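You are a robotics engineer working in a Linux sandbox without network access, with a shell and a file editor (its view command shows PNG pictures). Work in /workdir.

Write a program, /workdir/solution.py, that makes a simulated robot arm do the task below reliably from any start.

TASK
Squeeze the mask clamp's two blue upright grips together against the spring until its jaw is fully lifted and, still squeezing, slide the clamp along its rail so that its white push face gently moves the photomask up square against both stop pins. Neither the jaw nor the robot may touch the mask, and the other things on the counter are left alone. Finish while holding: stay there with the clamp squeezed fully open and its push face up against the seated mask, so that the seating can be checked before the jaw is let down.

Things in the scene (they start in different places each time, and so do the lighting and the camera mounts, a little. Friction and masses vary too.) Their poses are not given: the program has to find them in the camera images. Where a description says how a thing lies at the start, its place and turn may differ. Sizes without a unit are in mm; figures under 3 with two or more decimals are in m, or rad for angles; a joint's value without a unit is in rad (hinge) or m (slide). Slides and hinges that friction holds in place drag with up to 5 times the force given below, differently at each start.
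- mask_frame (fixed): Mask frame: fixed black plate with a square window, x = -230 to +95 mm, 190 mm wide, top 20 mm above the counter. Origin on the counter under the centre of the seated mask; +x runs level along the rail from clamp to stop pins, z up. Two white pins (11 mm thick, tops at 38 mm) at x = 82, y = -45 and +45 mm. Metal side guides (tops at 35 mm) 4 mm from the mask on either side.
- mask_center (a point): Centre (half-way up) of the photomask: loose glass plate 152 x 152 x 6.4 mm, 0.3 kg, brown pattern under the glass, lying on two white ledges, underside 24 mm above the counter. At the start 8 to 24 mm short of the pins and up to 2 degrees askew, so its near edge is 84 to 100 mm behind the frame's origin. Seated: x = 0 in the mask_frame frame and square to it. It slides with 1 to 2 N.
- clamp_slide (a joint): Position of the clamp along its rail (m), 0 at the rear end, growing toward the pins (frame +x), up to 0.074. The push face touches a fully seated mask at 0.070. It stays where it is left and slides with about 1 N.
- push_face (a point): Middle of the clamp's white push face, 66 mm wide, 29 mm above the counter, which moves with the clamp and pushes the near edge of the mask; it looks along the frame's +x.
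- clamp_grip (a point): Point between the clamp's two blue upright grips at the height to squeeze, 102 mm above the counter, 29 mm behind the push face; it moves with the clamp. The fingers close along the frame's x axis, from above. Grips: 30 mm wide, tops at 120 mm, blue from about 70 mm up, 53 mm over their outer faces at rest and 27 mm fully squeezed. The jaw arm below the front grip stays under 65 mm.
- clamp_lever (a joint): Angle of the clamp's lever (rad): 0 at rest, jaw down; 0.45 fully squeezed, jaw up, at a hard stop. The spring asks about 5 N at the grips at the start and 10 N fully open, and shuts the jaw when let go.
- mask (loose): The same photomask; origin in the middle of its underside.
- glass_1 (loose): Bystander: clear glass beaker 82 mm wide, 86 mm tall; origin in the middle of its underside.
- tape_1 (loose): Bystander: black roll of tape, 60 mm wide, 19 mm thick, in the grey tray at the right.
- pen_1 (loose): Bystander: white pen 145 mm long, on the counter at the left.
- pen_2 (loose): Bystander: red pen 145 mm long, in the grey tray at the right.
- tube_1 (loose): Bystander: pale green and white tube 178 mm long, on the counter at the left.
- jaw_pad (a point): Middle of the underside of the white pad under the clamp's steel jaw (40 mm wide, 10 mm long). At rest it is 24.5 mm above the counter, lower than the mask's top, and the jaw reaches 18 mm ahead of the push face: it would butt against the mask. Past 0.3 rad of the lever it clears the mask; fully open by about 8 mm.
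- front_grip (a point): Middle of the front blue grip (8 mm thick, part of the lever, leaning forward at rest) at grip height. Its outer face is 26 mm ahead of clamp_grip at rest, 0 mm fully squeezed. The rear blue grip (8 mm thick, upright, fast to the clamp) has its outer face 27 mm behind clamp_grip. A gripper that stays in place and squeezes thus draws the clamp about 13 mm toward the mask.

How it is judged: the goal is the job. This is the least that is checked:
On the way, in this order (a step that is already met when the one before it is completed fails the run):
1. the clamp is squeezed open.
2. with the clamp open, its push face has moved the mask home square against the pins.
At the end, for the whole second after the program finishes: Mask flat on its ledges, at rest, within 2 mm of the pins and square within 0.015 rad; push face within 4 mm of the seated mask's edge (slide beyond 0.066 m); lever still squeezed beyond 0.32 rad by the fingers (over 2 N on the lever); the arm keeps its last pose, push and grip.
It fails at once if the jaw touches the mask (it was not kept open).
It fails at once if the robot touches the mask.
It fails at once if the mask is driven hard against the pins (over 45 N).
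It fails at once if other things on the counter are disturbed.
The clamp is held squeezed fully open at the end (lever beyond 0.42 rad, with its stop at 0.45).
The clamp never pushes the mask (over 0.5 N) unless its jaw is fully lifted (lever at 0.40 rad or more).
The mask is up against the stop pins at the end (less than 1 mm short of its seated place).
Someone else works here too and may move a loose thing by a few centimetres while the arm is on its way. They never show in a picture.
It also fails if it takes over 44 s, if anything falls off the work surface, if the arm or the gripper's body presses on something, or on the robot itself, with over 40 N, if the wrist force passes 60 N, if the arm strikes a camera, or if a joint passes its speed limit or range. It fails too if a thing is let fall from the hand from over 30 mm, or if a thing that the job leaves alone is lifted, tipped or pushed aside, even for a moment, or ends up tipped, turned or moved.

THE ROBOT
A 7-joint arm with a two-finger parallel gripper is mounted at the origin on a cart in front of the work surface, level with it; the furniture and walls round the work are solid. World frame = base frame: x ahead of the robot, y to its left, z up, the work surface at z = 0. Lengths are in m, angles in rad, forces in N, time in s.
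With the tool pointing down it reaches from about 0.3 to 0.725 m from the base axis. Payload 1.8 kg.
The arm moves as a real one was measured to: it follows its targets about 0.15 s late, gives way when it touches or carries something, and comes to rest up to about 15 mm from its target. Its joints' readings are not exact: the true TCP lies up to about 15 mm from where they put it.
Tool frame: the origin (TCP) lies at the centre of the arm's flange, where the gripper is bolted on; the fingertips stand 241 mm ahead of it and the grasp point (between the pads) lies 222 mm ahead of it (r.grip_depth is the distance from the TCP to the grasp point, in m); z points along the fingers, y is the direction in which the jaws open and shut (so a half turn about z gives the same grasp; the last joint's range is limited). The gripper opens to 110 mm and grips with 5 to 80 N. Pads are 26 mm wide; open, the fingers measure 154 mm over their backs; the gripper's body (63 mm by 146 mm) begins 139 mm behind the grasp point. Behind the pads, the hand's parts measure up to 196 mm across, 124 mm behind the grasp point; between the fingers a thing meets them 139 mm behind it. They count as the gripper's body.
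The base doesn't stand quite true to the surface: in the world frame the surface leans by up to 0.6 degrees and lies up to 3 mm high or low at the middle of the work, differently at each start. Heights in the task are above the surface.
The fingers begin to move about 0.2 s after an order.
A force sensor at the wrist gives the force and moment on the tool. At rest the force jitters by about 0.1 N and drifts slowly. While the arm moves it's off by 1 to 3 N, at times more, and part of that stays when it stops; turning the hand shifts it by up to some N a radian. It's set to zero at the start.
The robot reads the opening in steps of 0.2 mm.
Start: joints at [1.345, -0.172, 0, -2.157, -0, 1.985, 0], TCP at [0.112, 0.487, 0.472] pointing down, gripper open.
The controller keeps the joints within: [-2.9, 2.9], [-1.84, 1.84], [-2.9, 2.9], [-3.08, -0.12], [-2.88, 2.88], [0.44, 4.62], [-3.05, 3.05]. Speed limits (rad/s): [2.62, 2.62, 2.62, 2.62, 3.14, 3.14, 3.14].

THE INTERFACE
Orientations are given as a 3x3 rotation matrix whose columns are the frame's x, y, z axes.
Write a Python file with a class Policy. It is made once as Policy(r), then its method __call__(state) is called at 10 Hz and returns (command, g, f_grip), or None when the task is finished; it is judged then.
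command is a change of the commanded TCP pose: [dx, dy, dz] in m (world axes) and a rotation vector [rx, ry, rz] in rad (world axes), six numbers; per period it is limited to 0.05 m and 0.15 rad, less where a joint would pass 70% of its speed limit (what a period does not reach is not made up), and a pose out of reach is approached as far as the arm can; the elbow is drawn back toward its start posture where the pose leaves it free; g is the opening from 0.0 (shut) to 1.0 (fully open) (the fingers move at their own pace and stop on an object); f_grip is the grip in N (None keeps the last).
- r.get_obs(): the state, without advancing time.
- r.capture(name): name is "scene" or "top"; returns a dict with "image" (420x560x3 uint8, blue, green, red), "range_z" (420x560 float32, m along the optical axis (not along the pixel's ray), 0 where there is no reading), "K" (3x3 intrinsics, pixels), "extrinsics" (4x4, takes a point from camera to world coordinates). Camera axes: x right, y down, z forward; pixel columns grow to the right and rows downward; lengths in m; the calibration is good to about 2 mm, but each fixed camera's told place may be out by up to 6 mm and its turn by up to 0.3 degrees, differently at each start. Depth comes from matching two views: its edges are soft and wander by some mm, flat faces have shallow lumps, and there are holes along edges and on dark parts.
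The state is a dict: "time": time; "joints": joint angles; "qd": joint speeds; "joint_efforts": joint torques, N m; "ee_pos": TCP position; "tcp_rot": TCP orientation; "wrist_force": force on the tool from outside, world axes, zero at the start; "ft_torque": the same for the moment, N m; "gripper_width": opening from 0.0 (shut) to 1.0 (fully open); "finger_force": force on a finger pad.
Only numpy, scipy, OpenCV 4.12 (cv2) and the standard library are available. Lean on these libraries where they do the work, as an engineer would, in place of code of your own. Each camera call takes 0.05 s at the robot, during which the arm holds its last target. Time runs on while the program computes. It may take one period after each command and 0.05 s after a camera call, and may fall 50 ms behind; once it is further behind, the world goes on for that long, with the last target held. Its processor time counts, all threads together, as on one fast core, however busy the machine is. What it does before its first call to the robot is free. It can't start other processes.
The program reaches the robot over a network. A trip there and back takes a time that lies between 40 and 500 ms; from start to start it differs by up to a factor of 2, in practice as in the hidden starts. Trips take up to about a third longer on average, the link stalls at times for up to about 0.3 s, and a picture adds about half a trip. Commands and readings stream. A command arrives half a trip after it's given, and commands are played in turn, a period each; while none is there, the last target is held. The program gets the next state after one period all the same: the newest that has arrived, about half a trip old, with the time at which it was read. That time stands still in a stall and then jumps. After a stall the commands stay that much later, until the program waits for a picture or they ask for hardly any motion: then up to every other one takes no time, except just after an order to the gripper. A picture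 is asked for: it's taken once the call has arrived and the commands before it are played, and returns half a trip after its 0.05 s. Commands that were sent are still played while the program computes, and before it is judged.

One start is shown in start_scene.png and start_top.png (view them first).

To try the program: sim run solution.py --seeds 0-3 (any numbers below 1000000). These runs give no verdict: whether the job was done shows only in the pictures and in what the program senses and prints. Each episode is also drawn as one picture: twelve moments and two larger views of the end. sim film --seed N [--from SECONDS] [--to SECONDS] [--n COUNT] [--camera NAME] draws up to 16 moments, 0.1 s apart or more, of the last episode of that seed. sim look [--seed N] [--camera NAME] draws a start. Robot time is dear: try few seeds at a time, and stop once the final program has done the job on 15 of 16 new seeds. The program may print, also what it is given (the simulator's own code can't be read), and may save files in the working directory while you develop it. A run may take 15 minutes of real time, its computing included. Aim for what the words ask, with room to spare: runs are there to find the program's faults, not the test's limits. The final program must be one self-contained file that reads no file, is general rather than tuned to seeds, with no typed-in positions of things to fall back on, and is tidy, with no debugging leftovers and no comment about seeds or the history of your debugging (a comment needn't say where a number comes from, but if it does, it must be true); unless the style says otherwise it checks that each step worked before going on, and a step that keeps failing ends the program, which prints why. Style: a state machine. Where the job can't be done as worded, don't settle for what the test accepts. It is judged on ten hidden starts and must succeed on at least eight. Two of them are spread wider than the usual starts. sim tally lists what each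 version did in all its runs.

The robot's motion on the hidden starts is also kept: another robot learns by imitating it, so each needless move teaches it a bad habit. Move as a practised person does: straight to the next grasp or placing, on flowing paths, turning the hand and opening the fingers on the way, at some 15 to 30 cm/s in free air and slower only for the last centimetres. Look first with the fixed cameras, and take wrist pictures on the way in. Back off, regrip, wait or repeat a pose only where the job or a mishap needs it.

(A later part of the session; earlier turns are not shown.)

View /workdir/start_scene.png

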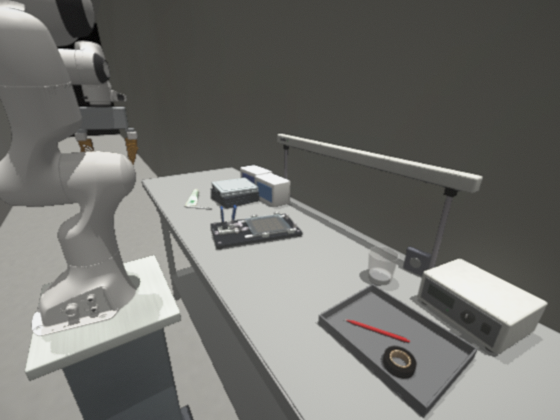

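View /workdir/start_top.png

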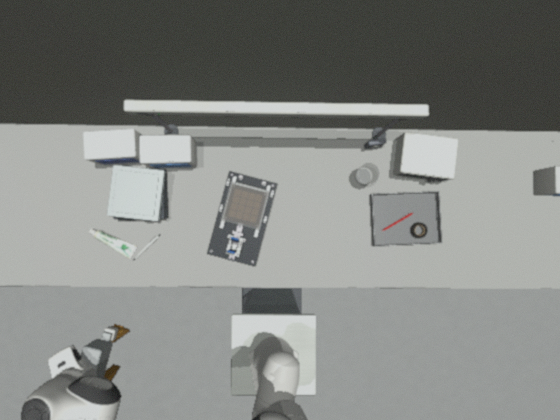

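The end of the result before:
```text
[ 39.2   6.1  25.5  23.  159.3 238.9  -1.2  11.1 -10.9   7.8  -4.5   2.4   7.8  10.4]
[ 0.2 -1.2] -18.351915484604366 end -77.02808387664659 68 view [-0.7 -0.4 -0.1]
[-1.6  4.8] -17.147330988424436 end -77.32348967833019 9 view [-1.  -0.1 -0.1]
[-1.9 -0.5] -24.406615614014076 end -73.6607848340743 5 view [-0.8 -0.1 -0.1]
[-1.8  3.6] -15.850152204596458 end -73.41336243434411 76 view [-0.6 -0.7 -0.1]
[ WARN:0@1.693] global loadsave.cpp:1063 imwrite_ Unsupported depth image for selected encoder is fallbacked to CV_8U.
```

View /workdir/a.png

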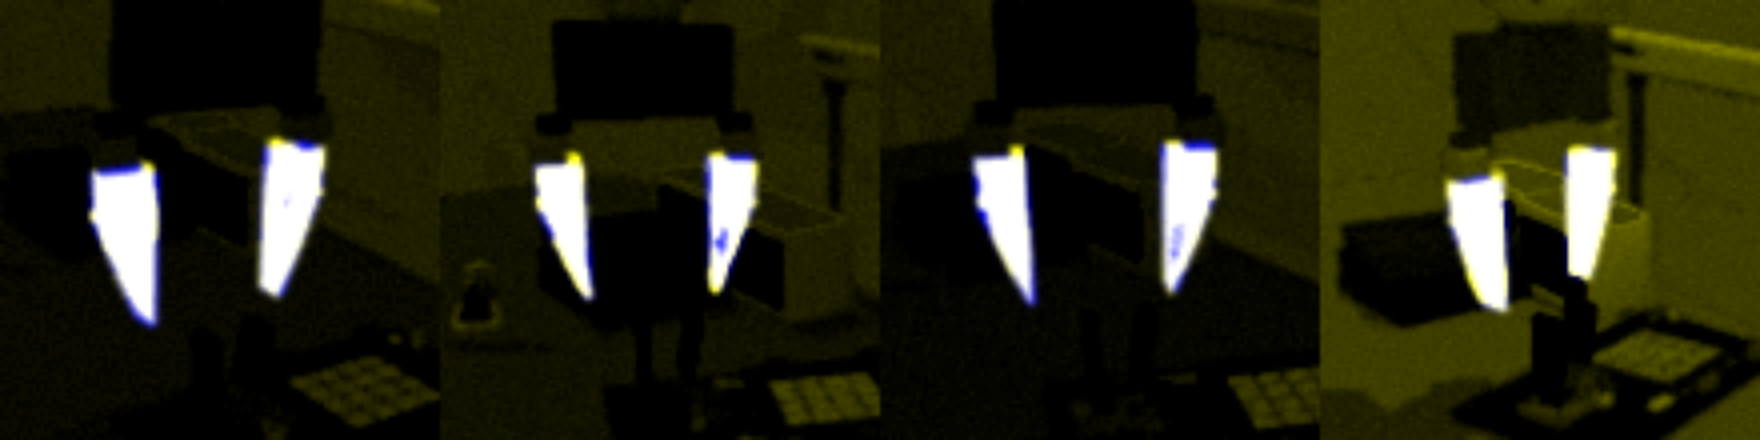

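```bash
cd /workdir; cat > vis.py <<'E'
"""Squeeze the mask clamp open and push the photomask home against the stop pins."""
import itertools
from collections import deque

import cv2
import numpy as np
from scipy import ndimage
from scipy.spatial.transform import Rotation

cv2.setNumThreads(1)


def box(xs, ys, zs):
    return np.array(list(itertools.product(xs, ys, zs)), float)


# Frame and clamp, in the mask frame's axes (m). The clamp is given at slide = 0.
PLATE = box((-0.230, 0.095), (-0.095, 0.095), (0.0, 0.020))
GRIP_HEIGHT = 0.102
REAR_FACE_X = -0.202            # outer face of the rear grip
GRIPS_AT_REST = 0.053           # over the outer faces, at grip height
GRIPS_SQUEEZED = 0.027
SEATED_SLIDE = 0.070
REAR_GRIP = box((REAR_FACE_X, REAR_FACE_X + 0.008), (-0.015, 0.015), (0.070, 0.120))
FRONT_GRIP = REAR_GRIP + np.outer(0.045 + 0.25 * (REAR_GRIP[:, 2] - GRIP_HEIGHT), (1, 0, 0))

# The open hand, in the tool frame (m).
FULL_OPENING = 0.110
FINGER = np.vstack([box((-0.013, 0.013), (0.055, 0.092), (0.124, 0.158)),
                    box((-0.011, 0.011), (0.055, 0.059), (0.241,))])
BODY_SIDE_X = 0.025             # the flat sides of the gripper's body
BODY_PATCH = box((0.0,), np.linspace(-0.045, 0.045, 25), np.linspace(0.030, 0.065, 10))


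class StepFailed(Exception):
    """A step did not work; the message says why."""


# ---------------------------------------------------------------- seeing

class Pose:
    """A frame given by its origin and axes."""

    def __init__(self, origin, axes):
        self.origin, self.axes = origin, axes

    def to_world(self, points):
        return self.origin + np.asarray(points) @ self.axes.T

    def to_local(self, points):
        return (points - self.origin) @ self.axes


class View:
    """One picture of a fixed camera."""

    def __init__(self, shot):
        self.blue, self.green, self.red = cv2.split(shot["image"].astype(np.float32))
        self.depth = shot["range_z"]
        self.K = shot["K"]
        self.camera = Pose(shot["extrinsics"][:3, 3], shot["extrinsics"][:3, :3])

    def darkness(self):
        return -np.log(self.blue + self.green + self.red + 60)

    def warmth(self):
        """Positive on orange, negative on blue, near zero on grey."""
        return (self.red - self.blue) / (self.red + self.blue + 20)

    def project(self, points):
        local = self.camera.to_local(points)
        return local[..., :2] / local[..., 2:] * np.diag(self.K)[:2] + self.K[:2, 2]

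    def points(self, rows, cols):
        """World points of the given pixels; those without depth are left out."""
        depth = self.depth[rows, cols]
        pixels = np.stack([cols, rows, np.ones_like(rows)], -1) * depth[..., None]
        return self.camera.to_world(pixels[depth > 0] @ np.linalg.inv(self.K).T)

    def points_behind(self, points):
        """Measured world points at the pixels on which the given points fall."""
        cols, rows = np.rint(self.project(points)).astype(int).T
        inside = (rows >= 0) & (rows < self.depth.shape[0]) & (cols >= 0) & (cols < self.depth.shape[1])
        return self.points(rows[inside], cols[inside])

    def outline(self, *solids):
        """Points along the outlines of convex solids, and their outward normals in the picture."""
        points, normals = [], []
        for corners in solids:
            pixels = self.project(corners)
            hull = cv2.convexHull(pixels.astype(np.float32), returnPoints=False).ravel()
            for a, b in zip(hull, np.roll(hull, -1)):
                edge = pixels[b] - pixels[a]
                length = np.linalg.norm(edge)
                count = int(length / 1.5) + 1
                normal = np.array([edge[1], -edge[0]]) / length
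                normal *= np.sign(normal @ (pixels[a] - pixels.mean(0)))
                points.append(np.linspace(corners[a], corners[b], 2 * count + 1)[1::2])
                normals.append(np.tile(normal, (count, 1)))
        return np.vstack(points), np.vstack(normals)

    def fit_outline(self, feature, solids, motions, spans):
        """Move solids to where `feature` drops most across their outlines.

        Each motion maps points to their displacement per unit of one parameter, which is
        searched within +-span, coarse to fine. Returns the parameters and the mean drop.
        """
        points, normals = self.outline(*solids)
        basis = np.array([np.broadcast_to(motion(points), points.shape) for motion in motions])
        grid = np.array(list(itertools.product(np.linspace(-1, 1, 7), repeat=len(spans))))
        best = np.zeros(len(spans))
        for scale, reach in ((1.0, 2.0), (0.4, 1.2), (0.16, 1.0), (0.06, 1.0)):
            trials = best + scale * grid * spans
            pixels = self.project(points + np.tensordot(trials, basis, 1))
            inner, outer = (cv2.remap(feature, (pixels + side * normals).astype(np.float32), None,
                                      cv2.INTER_LINEAR, borderMode=cv2.BORDER_REPLICATE)
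                            for side in (-reach, reach))
            drop = (inner - outer).mean(1)
            best = trials[drop.argmax()]
        return best, drop.max()


def along(direction):
    return lambda points: direction


def fit_counter(points):
    """The plane z = a x + b y + c through the points that lie on the counter."""
    points = points[np.abs(points[:, 2]) < 0.04]
    if len(points) < 200:
        raise StepFailed("the counter is not in view")
    design = np.c_[points[:, :2], np.ones(len(points))]
    plane = np.array([0.0, 0.0, np.median(points[:, 2])])
    for tolerance in (0.014, 0.010, 0.007, 0.007):
        near = np.abs(points[:, 2] - design @ plane) < tolerance
        plane = np.linalg.lstsq(design[near], points[near, 2], rcond=None)[0]
    return plane


def pose_on(plane, xy, heading):
    """The pose that stands on the plane at xy with its x axis toward `heading`."""
    up = np.array([-plane[0], -plane[1], 1.0])
    up /= np.linalg.norm(up)
    left = np.cross(up, [heading[0], heading[1], 0.0])
    left /= np.linalg.norm(left)
    return Pose(np.r_[xy, plane @ np.r_[xy, 1.0]], np.c_[np.cross(left, up), left, up])


def guess_frame(top):
    """Rough pose of the mask frame: the plate-sized slab with something tall at one end."""
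    rows, cols = np.indices(top.depth.shape)
    points = top.points(rows, cols)
    ahead = (points[:, 0] > 0.25) & (points[:, 0] < 0.85) & (np.abs(points[:, 1]) < 0.6)
    plane = fit_counter(points[ahead][::7])
    seen = top.depth > 0
    height = np.zeros(seen.shape, np.float32)
    height[seen] = points[:, 2] - points[:, :2] @ plane[:2] - plane[2]
    smooth = cv2.blur(height, (3, 3)) / np.maximum(cv2.blur(seen.astype(np.float32), (3, 3)), 1e-3)
    raised = ((smooth > 0.011) & (smooth < 0.14)).astype(np.uint8)
    raised = cv2.morphologyEx(raised, cv2.MORPH_OPEN, np.ones((5, 5), np.uint8))
    _, labels, stats, _ = cv2.connectedComponentsWithStats(raised)
    labels, height = labels[seen], height[seen]
    size, middle = np.ptp(PLATE, axis=0)[:2], PLATE[:, 0].mean()
    best, best_misfit = None, 0.08
    for label in np.flatnonzero(stats[1:, cv2.CC_STAT_AREA] > 2000) + 1:
        xy = points[labels == label, :2]
        tall = height[labels == label] > 0.055
        corners = cv2.boxPoints(cv2.minAreaRect(xy.astype(np.float32))).astype(float)
        long, short = sorted(np.diff(corners[:3], axis=0), key=np.linalg.norm, reverse=True)
        misfit = np.abs(np.linalg.norm([long, short], axis=1) - size).sum()
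        if misfit < best_misfit and 0 < tall.mean() < 0.2:
            centre = corners.mean(0)
            heading = long / np.linalg.norm(long) * np.sign(long @ (centre - xy[tall].mean(0)))
            best, best_misfit = pose_on(plane, centre - middle * heading, heading), misfit
    if best is None:
        raise StepFailed("the mask frame was not found")
    return best


def fit_frame(view, guess):
    """The mask frame as this camera sees it: the dark plate's outline on the counter round it."""
    around = box(np.arange(-0.30, 0.16, 0.006), np.arange(-0.20, 0.20, 0.006), (0.0,))
    around = around[(np.abs(around[:, 1]) > 0.12) | (around[:, 0] < -0.255) | (around[:, 0] > 0.12)]
    points = view.points_behind(guess.to_world(around))
    plane = fit_counter(points[np.abs(guess.to_local(points)[:, 1]) < 0.25])
    start = pose_on(plane, guess.origin[:2], guess.axes[:, 0])
    ahead, left, up = start.axes.T
    (dx, dy, turn), drop = view.fit_outline(
        view.darkness(), [start.to_world(PLATE)],
        [along(ahead), along(left), lambda points: np.cross(up, points - start.origin)],
        (0.021, 0.021, 0.03))
    DBG['plate']=drop
    if drop < 0.15:
        raise StepFailed("the mask frame's outline was not found")
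    return pose_on(plane, start.to_world((dx, dy, 0))[:2], ahead + turn * left)


def find_slide(top, frame):
    """Position of the clamp along its rail, from its two blue grips."""
    middle = SEATED_SLIDE / 4
    grips = [frame.to_world(grip + (middle, 0, 0)) for grip in (REAR_GRIP, FRONT_GRIP)]
    (shift,), drop = top.fit_outline(-top.warmth(), grips, [along(frame.axes[:, 0])], (middle,))
    DBG['grips']=drop
    if drop < 0.04:
        raise StepFailed("the clamp's blue grips were not found")
    return middle + shift


def find_hand(scene, tool):
    """Shift from where the joints put the open hand to where the scene camera sees it.

    The orange fingers give the direction from the camera, the body's flat side the distance.
    """
    across, jaws, down = tool.axes.T
    fingers = [tool.to_world(FINGER * (1, side, 1)) for side in (-1, 1)]
    ray = np.mean(fingers, axis=(0, 1)) - scene.camera.origin
    ray /= np.linalg.norm(ray)
    sideways = np.cross(down, ray) / np.linalg.norm(np.cross(down, ray))
    upward = np.cross(sideways, ray)
    (a, b), drop = scene.fit_outline(np.clip(scene.warmth(), 0.05, 0.35), fingers,
                                     [along(sideways), along(upward)], (0.033, 0.033))
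    DBG['fingers']=drop
    if drop < 0.06:
        raise StepFailed("the fingers were not found in the picture")
    shift = a * sideways + b * upward
    side_x = -BODY_SIDE_X * np.sign(ray @ across)
    patch = tool.to_world(BODY_PATCH + (side_x, 0, 0))
    for _ in range(2):
        misses = tool.to_local(scene.points_behind(patch + shift) - shift)[:, 0] - side_x
        misses = misses[np.abs(misses) < 0.04]
        if len(misses) < len(patch) / 3:
            raise StepFailed("the gripper's body was not found in the picture")
        shift = shift + ray * np.median(misses) / (ray @ across)
    return shift
DBG={}
E
cat > v7.py <<'E'
import pickle,glob,time,sys
from vis import *
np.set_printoptions(precision=1,suppress=True,linewidth=190)
def draw(shot,v,c,solids,h=45,S=5):
    u,w=v.project(c).astype(int);im=cv2.resize(shot['image'][w-h:w+h,u-h:u+h],None,fx=S,fy=S,interpolation=cv2.INTER_CUBIC)
    for p in v.project(v.outline(*solids)[0]): cv2.circle(im,tuple(np.rint((p-[u-h,w-h]+.5)*S-.5).astype(int).tolist()),1,(0,0,255),-1)
    return im
ims=[];ims2=[]
for f in sorted(glob.glob('data/[gh]*.pkl')):
    d=pickle.load(open(f,'rb'))
    ts,ss=(d['top'][0],d['scene'][0]) if 'top' in d else (d['top0'],d['scene1'])
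    t=time.process_time();top=View(ts);g=guess_frame(top);F=fit_frame(top,g);p1=DBG['plate'];s=find_slide(top,F);t1=time.process_time()-t
    t=time.process_time();sc=View(ss);G=fit_frame(sc,F);t2=time.process_time()-t
    gr=lambda F:[F.to_world(x+(s,0,0)) for x in (REAR_GRIP,FRONT_GRIP)]
    sh,dr=sc.fit_outline(-sc.warmth(),gr(G),[along(G.axes[:,0]),along(G.axes[:,2])],(.01,.01))
    sol=[G.to_world(PLATE)]+gr(G)
    print(f,'s %.1f'%(s*1e3),'scene-top',F.to_local(G.to_world([-.18,0,.1]))*1e3-[-180,0,100],'yaw %.2f'%np.degrees(G.axes[:,0]@F.axes[:,1]),'gripres',sh*1e3,'%.2f %.2f %.2f t %.3f %.3f'%(p1,DBG['plate'],DBG['grips'],t1,t2))
    if 'obs1' in d:
        T=Pose(d['obs1']['ee_pos'],d['obs1']['tcp_rot']);h=find_hand(sc,T);print('   hand',h@F.axes*1e3,DBG['fingers'])
        sol+=[T.to_world(FINGER*(1,k,1))+h for k in(-1,1)]
    ims.append(draw(ss,sc,G.to_world([-.09,0,.08]),sol,58,4));ims2.append(draw(ts,top,F.to_world([-.07,0,.02]),[F.to_world(PLATE)]+gr(F),58,4))
for n,I in(('a',ims),('b',ims2)): cv2.imwrite(n+'.png',np.vstack([np.hstack(I[i:i+4]) for i in(0,4,8)]))
E
python3 v7.py
```

View /workdir/a.png

View /workdir/b.png

```text
data/g0_27708.pkl s 6.2 scene-top [-2.  -6.1 10.9] yaw 0.45 gripres [-0.6 -2.7] 0.43 0.37 0.19 t 0.193 0.046
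data/g1_43506.pkl s 7.8 scene-top [1.3 8.  1.4] yaw 0.74 gripres [-5.8 -3.5] 0.28 0.55 0.20 t 0.128 0.033
data/g2_43847.pkl s 4.4 scene-top [-7.1 -0.1 -7.5] yaw 0.03 gripres [-3.1  2.3] 0.47 0.42 0.17 t 0.125 0.033
data/g3_44240.pkl s 5.2 scene-top [12.  -2.4  4.8] yaw 0.43 gripres [-0.8 -5.1] 0.49 0.53 0.18 t 0.113 0.032
data/g4_45767.pkl s 9.0 scene-top [-0.9  1.   9.7] yaw 0.65 gripres [1.  0.4] 0.44 0.43 0.18 t 0.127 0.033
data/g5_51955.pkl s 6.8 scene-top [0.1 6.1 6.3] yaw 0.45 gripres [-1.4 -3.7] 0.32 0.40 0.11 t 0.113 0.046
data/g6_51997.pkl s 1.4 scene-top [ 2.3 11.6  3.8] yaw 0.24 gripres [ 0.4 -0.8] 0.40 0.59 0.19 t 0.112 0.033
data/g7_52474.pkl s 9.0 scene-top [ 0.4  7.8 -5.9] yaw 0.01 gripres [-3.5 -1. ] 0.38 0.52 0.18 t 0.126 0.033
data/h_621_423.pkl s 7.8 scene-top [3.  8.4 0.9] yaw 0.64 gripres [-7.3 -5.1] 0.28 0.51 0.20 t 0.110 0.034
   hand [-5.7  6.6 -4.6] 0.18248184
data/h_621_545.pkl s 4.4 scene-top [-6.  16.2 -7.4] yaw 0.80 gripres [-2.1 -3.1] 0.47 0.43 0.17 t 0.113 0.033
   hand [-11.9   8.6  -7.1] 0.20100677
data/h_633_398.pkl s 6.2 scene-top [-2.2  2.6 11. ] yaw -1.19 gripres [ 0.4 -6.3] 0.43 0.31 0.19 t 0.127 0.033
   hand [-5.5  0.8 -0.7] 0.1427968
data/h_699_639.pkl s 5.2 scene-top [12.  -2.   4.8] yaw 0.27 gripres [ 0.2 -5.7] 0.49 0.52 0.18 t 0.113 0.033
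   hand [ 1.7  8.6 -6.5] 0.20482047
```

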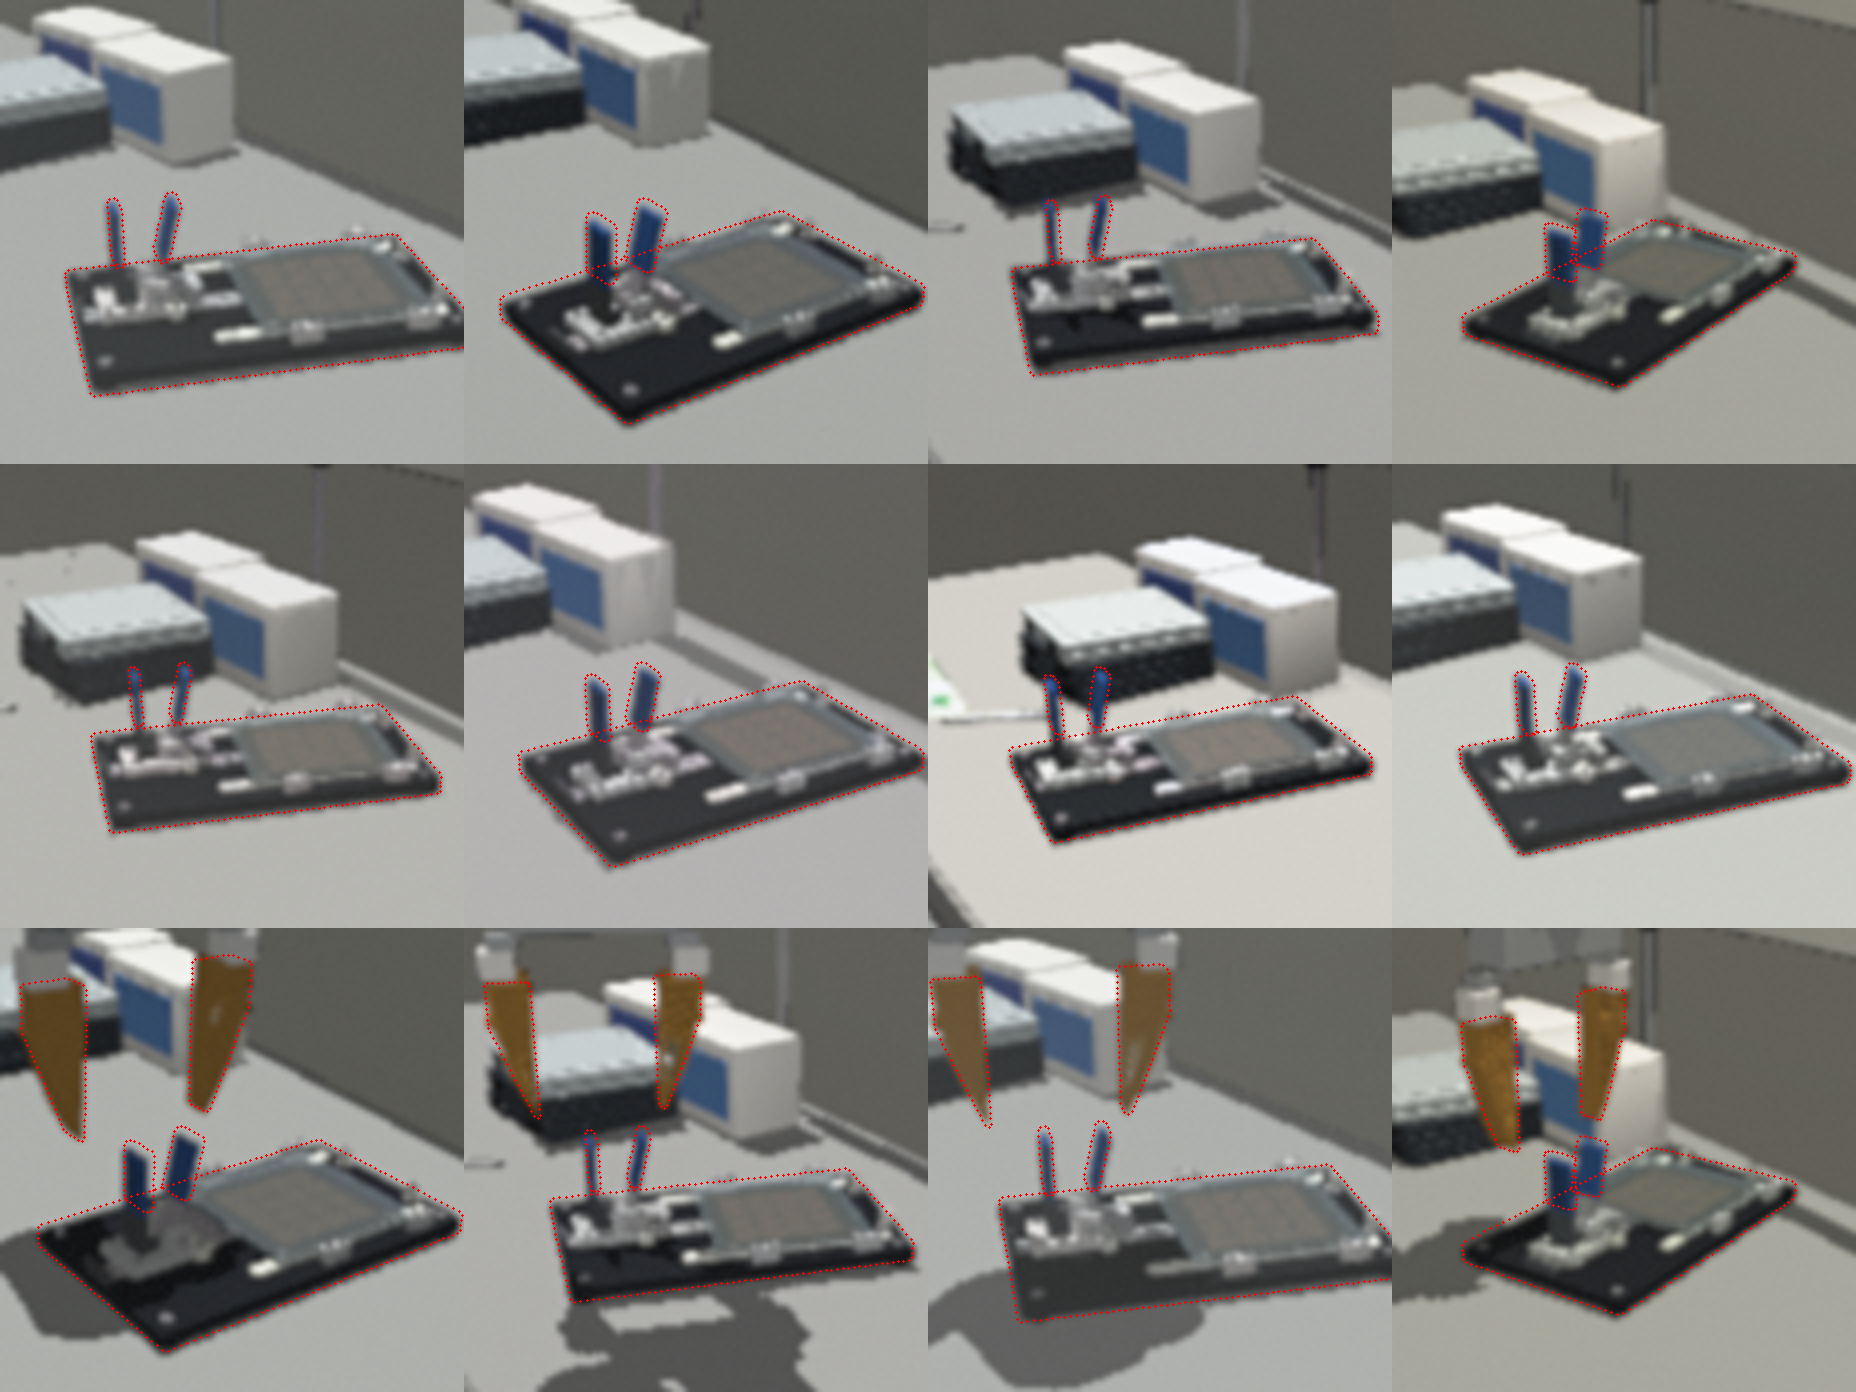

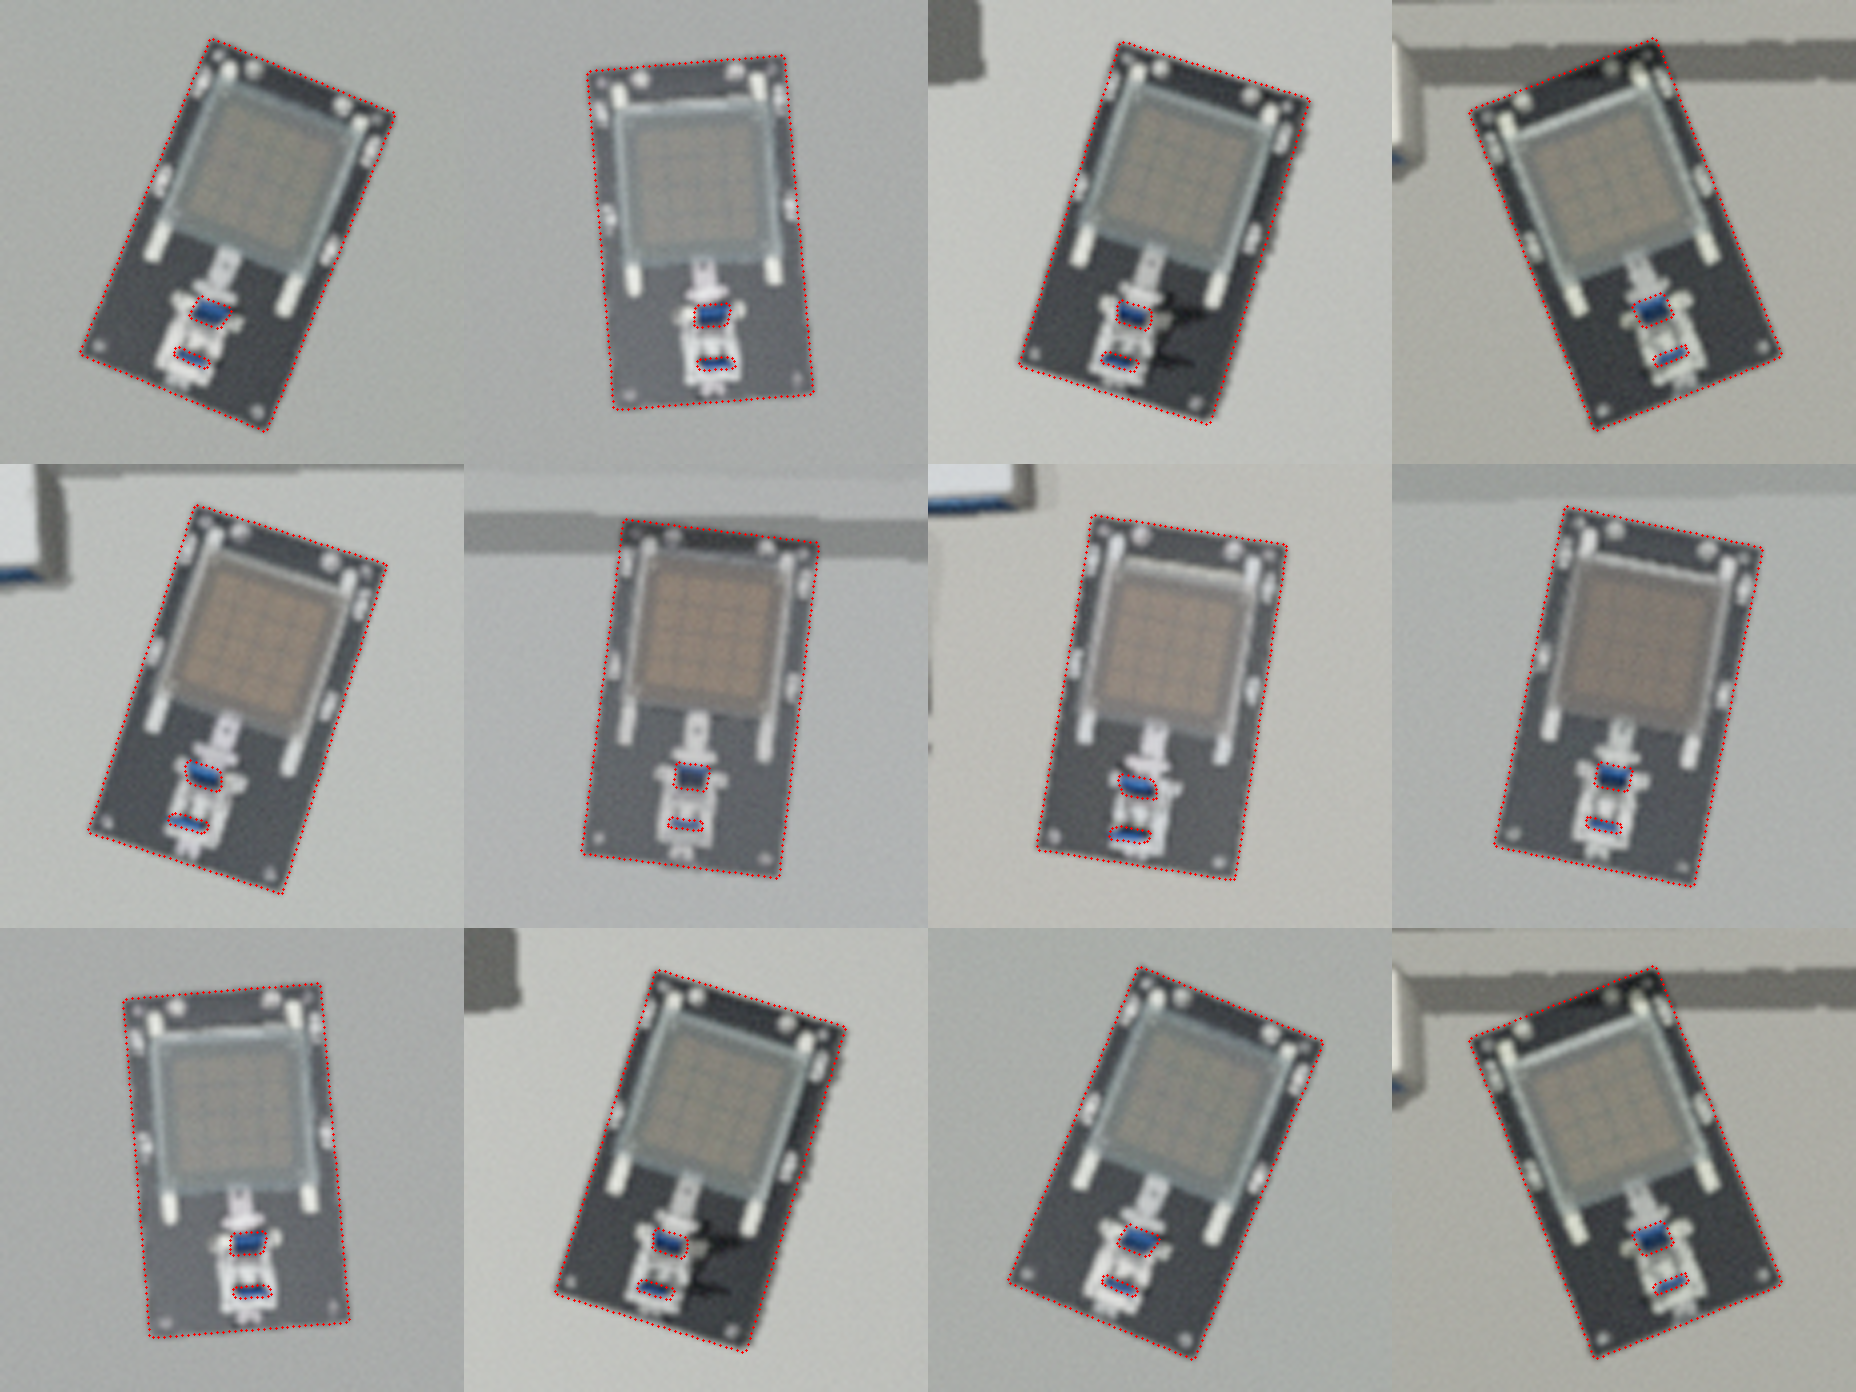

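```bash
cd /workdir; cat > v8.py <<'E'
import pickle,glob,time,sys
from vis import *
np.set_printoptions(precision=1,suppress=True,linewidth=190,formatter={'float':lambda x:'%5.1f'%x})
ims=[]
for f in sorted(glob.glob('data/[gh]*.pkl')):
    d=pickle.load(open(f,'rb'))
    ts,ss=(d['top'][0],d['scene'][0]) if 'top' in d else (d['top0'],d['scene1'])
    top=View(ts);F=fit_frame(top,guess_frame(top));s=find_slide(top,F)
    sc=View(ss);G=fit_frame(sc,F)
    n=G.axes[:,2];pl=np.array([-n[0]/n[2],-n[1]/n[2],0]);pl[2]=G.origin[2]-pl[:2]@G.origin[:2]
    H=pose_on(pl,F.origin[:2],F.axes[:,0])
    gr=[H.to_world(x+(s,0,0)) for x in (REAR_GRIP,FRONT_GRIP)]
    ax=[along(H.axes[:,0]),along(H.axes[:,1])]
    b,_=sc.fit_outline(-sc.warmth(),gr,ax,(.02,.02))
    B=sc.blue-sc.red
    b2,_=sc.fit_outline(np.clip(B,0,99),gr,ax,(.02,.02))
    pat=box((-.078,.046),(-.062,.062),(.024,))
    m1,_=top.fit_outline(top.warmth(),[F.to_world(pat)],ax,(.015,.015))
    m2,_=sc.fit_outline(sc.warmth(),[H.to_world(pat+np.r_[m1,0])],ax,(.02,.02))
    pg,_=sc.fit_outline(-sc.green,[H.to_world(PLATE)],ax,(.02,.02))
    # depth on the grips
    c=H.to_world([s-.175,0,.1])+b@H.axes[:,:2].T;ray=c-sc.camera.origin;ray/=np.linalg.norm(ray)
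    q=H.to_local(sc.points_behind(H.to_world(box((REAR_FACE_X+s+b[0]+.002,),b[1]+np.linspace(-.008,.008,5),np.linspace(.07,.11,12)))))
    print(f[5:14],'plate',H.to_local(G.to_world([-.18,0,0]))[:2]*1e3+[180,0],'lin',pg*1e3,'grips',b*1e3,b2*1e3,'mask',m2*1e3,'m1',m1*1e3,'depth',(np.median(q,0)[:2]-[REAR_FACE_X+s,0])*1e3 if len(q) else None,len(q),'ray',ray@H.axes*10)
    X,Y=np.meshgrid(np.arange(.125,-.26,-.001),np.arange(.15,-.17,-.001),indexing='ij')
    ims.append(cv2.remap(ss['image'],sc.project(H.to_world(np.stack([X+b[0],Y+b[1],0*X+.02],-1))).astype(np.float32),None,cv2.INTER_CUBIC));cv2.rectangle(ims[-1],(55,30),(245,355),(0,0,255),1)
cv2.imwrite('a.png',cv2.resize(np.vstack([np.hstack(ims[i:i+4]) for i in(0,4,8)]),None,fx=1.3,fy=1.3))
E
python3 v8.py
```

View /workdir/a.png

```text
g0_27708. plate [ -2.4  -5.3] lin [ -3.1  -5.7] grips [ -3.6  -9.6] [ -3.1  -5.3] mask [ -2.3  10.1] m1 [ 12.8  -7.8] depth [  0.7  13.7] 31 ray [  1.3   9.1  -4.0]
g1_43506. plate [  1.7   9.0] lin [ -0.4   6.7] grips [ -7.1   4.4] [ -5.1   1.2] mask [ 12.1 -22.1] m1 [-12.8   8.2] depth [ -3.4   4.4] 52 ray [  5.1   7.4  -4.4]
g2_43847. plate [ -7.0   0.6] lin [ -7.3  -0.3] grips [ -9.3   7.3] [ -8.9   7.6] mask [ -6.4  15.2] m1 [ -4.7  -6.5] depth None 0 ray [  1.0   9.2  -3.7]
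g3_44240. plate [ 12.2  -2.7] lin [  7.9  -4.7] grips [  3.3  -8.5] [  4.0  -9.3] mask [  6.0  11.7] m1 [-10.0 -10.5] depth [  7.6  -7.6] 51 ray [  7.2   5.9  -3.7]
g4_45767. plate [ -0.7   1.4] lin [ -1.1   0.0] grips [  0.4   2.9] [ -0.4  -3.7] mask [ 13.1 -12.0] m1 [ -5.3   9.7] depth [  7.3  61.4] 6 ray [  1.0   9.3  -3.6]
g5_51955. plate [  0.4   6.7] lin [ -1.5   5.6] grips [ -4.1   1.1] [ -2.7  -0.4] mask [ -4.5  -2.7] m1 [ 16.4   8.7] depth [  1.6   8.6] 48 ray [  4.0   8.2  -4.2]
g6_51997. plate [  2.8  11.4] lin [  1.5   5.6] grips [  2.7  10.4] [  1.6   5.6] mask [ 15.1  -8.0] m1 [-14.2  10.3] depth [  5.0  15.5] 13 ray [  1.9   9.2  -3.5]
g7_52474. plate [  0.0   7.6] lin [ -0.7   5.6] grips [ -4.1   5.5] [ -2.3   3.1] mask [ 16.0 -29.7] m1 [-12.5  10.8] depth [  0.2  12.3] 44 ray [  2.8   8.8  -3.8]
h_621_423 plate [  3.2   8.9] lin [  0.4   7.3] grips [ -8.5   1.9] [ -5.6   0.7] mask [ -1.3   5.7] m1 [-12.8   8.2] depth [ -3.1   6.2] 51 ray [  5.1   7.4  -4.4]
h_621_545 plate [ -6.3  16.5] lin [ -7.3   0.9] grips [ -9.3   9.1] [ -9.3   8.0] mask [ -4.9  17.9] m1 [ -5.0  -6.5] depth [ -5.4  27.7] 15 ray [  1.0   9.3  -3.7]
h_633_398 plate [ -2.3   3.5] lin [ -3.1  -4.8] grips [ -3.5  -5.7] [ -3.1  -5.7] mask [-17.1  10.0] m1 [ 13.1  -8.1] depth [  0.2   8.4] 9 ray [  1.2   9.1  -4.0]
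h_699_639 plate [ 12.3  -2.2] lin [  9.1  -4.0] grips [  2.9  -9.3] [  4.0  -9.3] mask [  6.4  11.7] m1 [-10.0 -10.5] depth [  7.6 -11.0] 36 ray [  7.2   5.9  -3.7]
```

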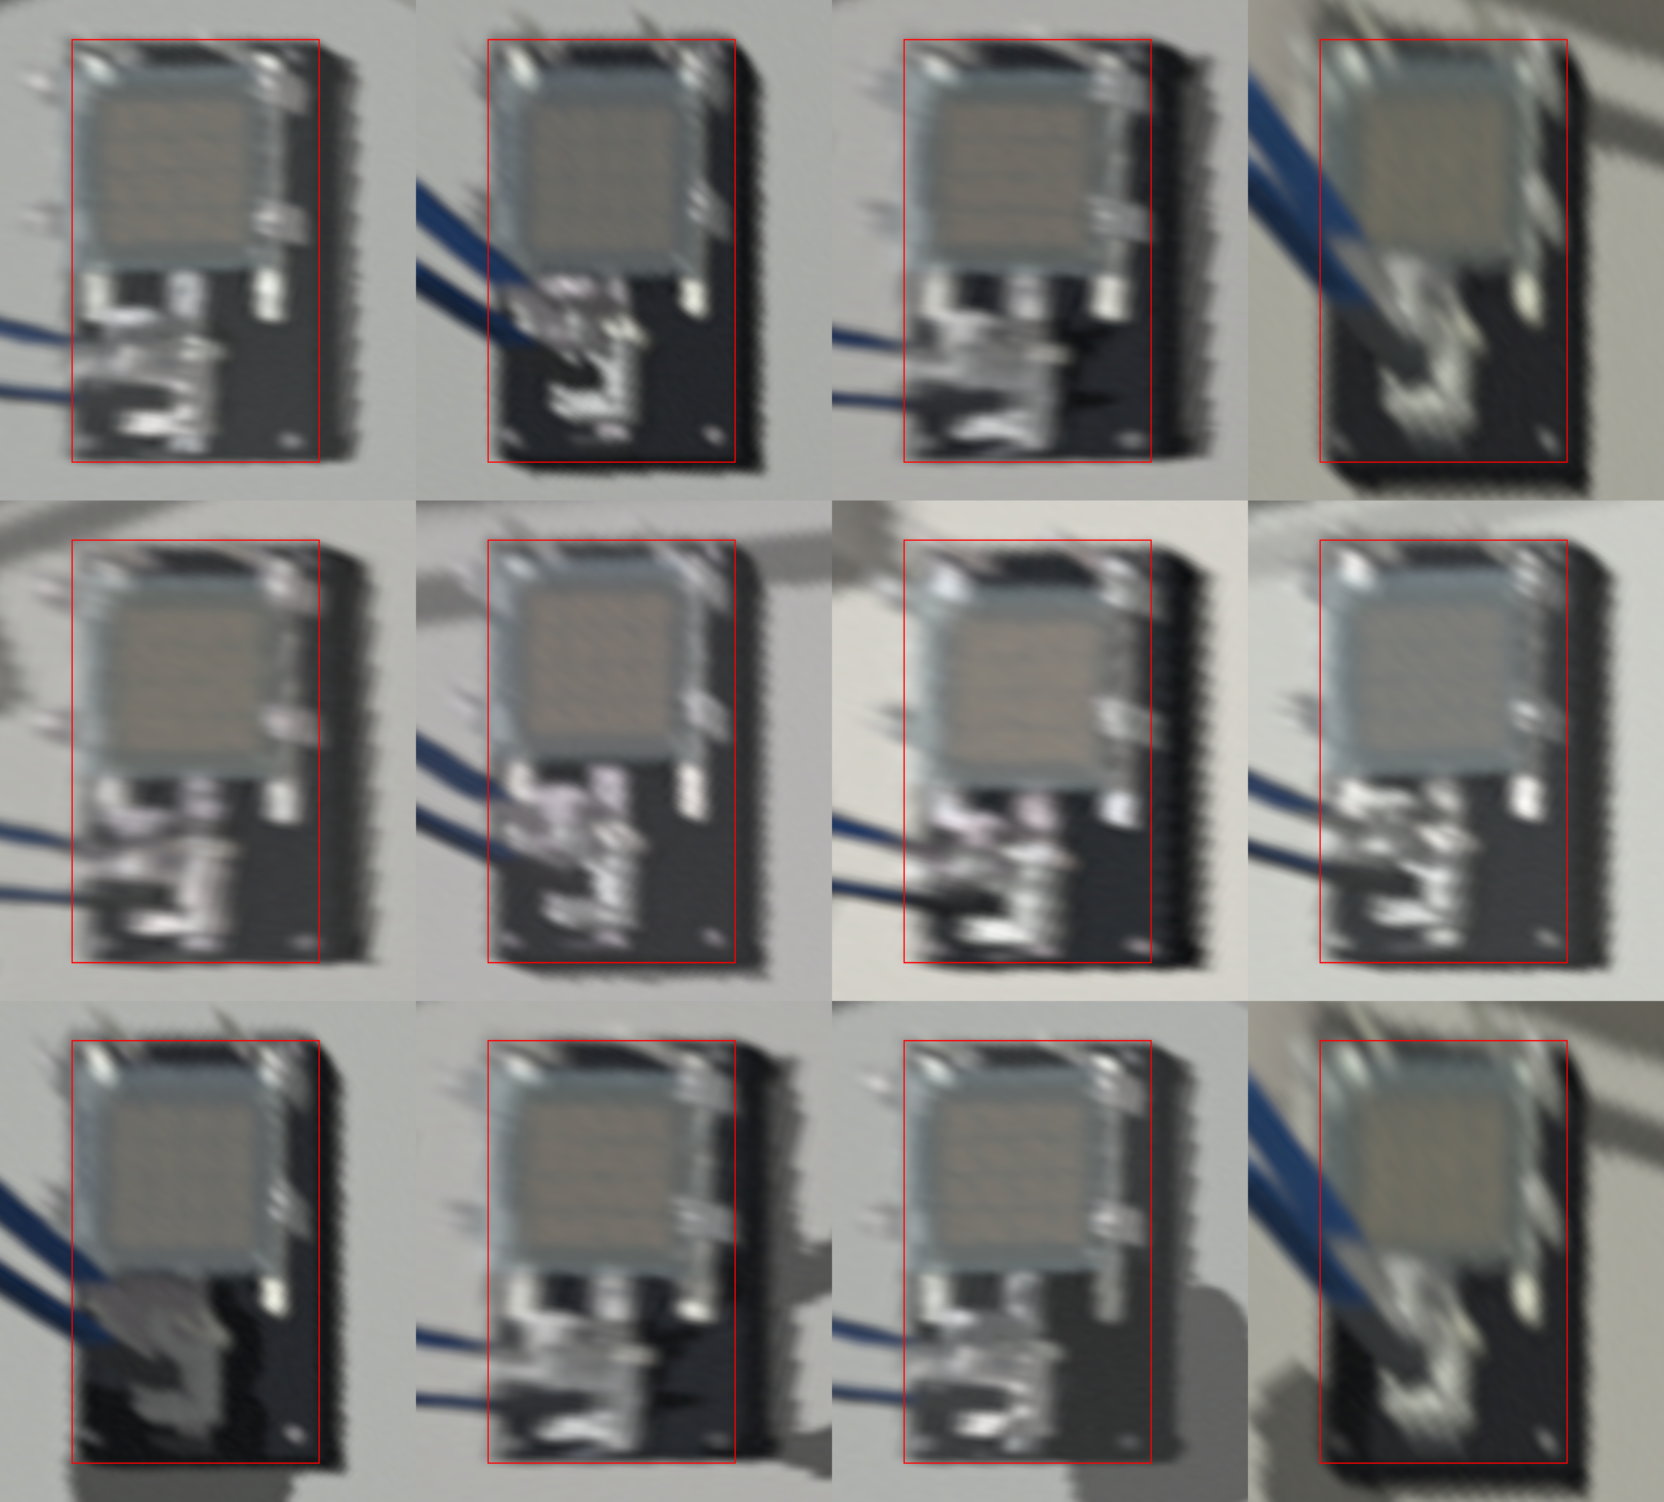

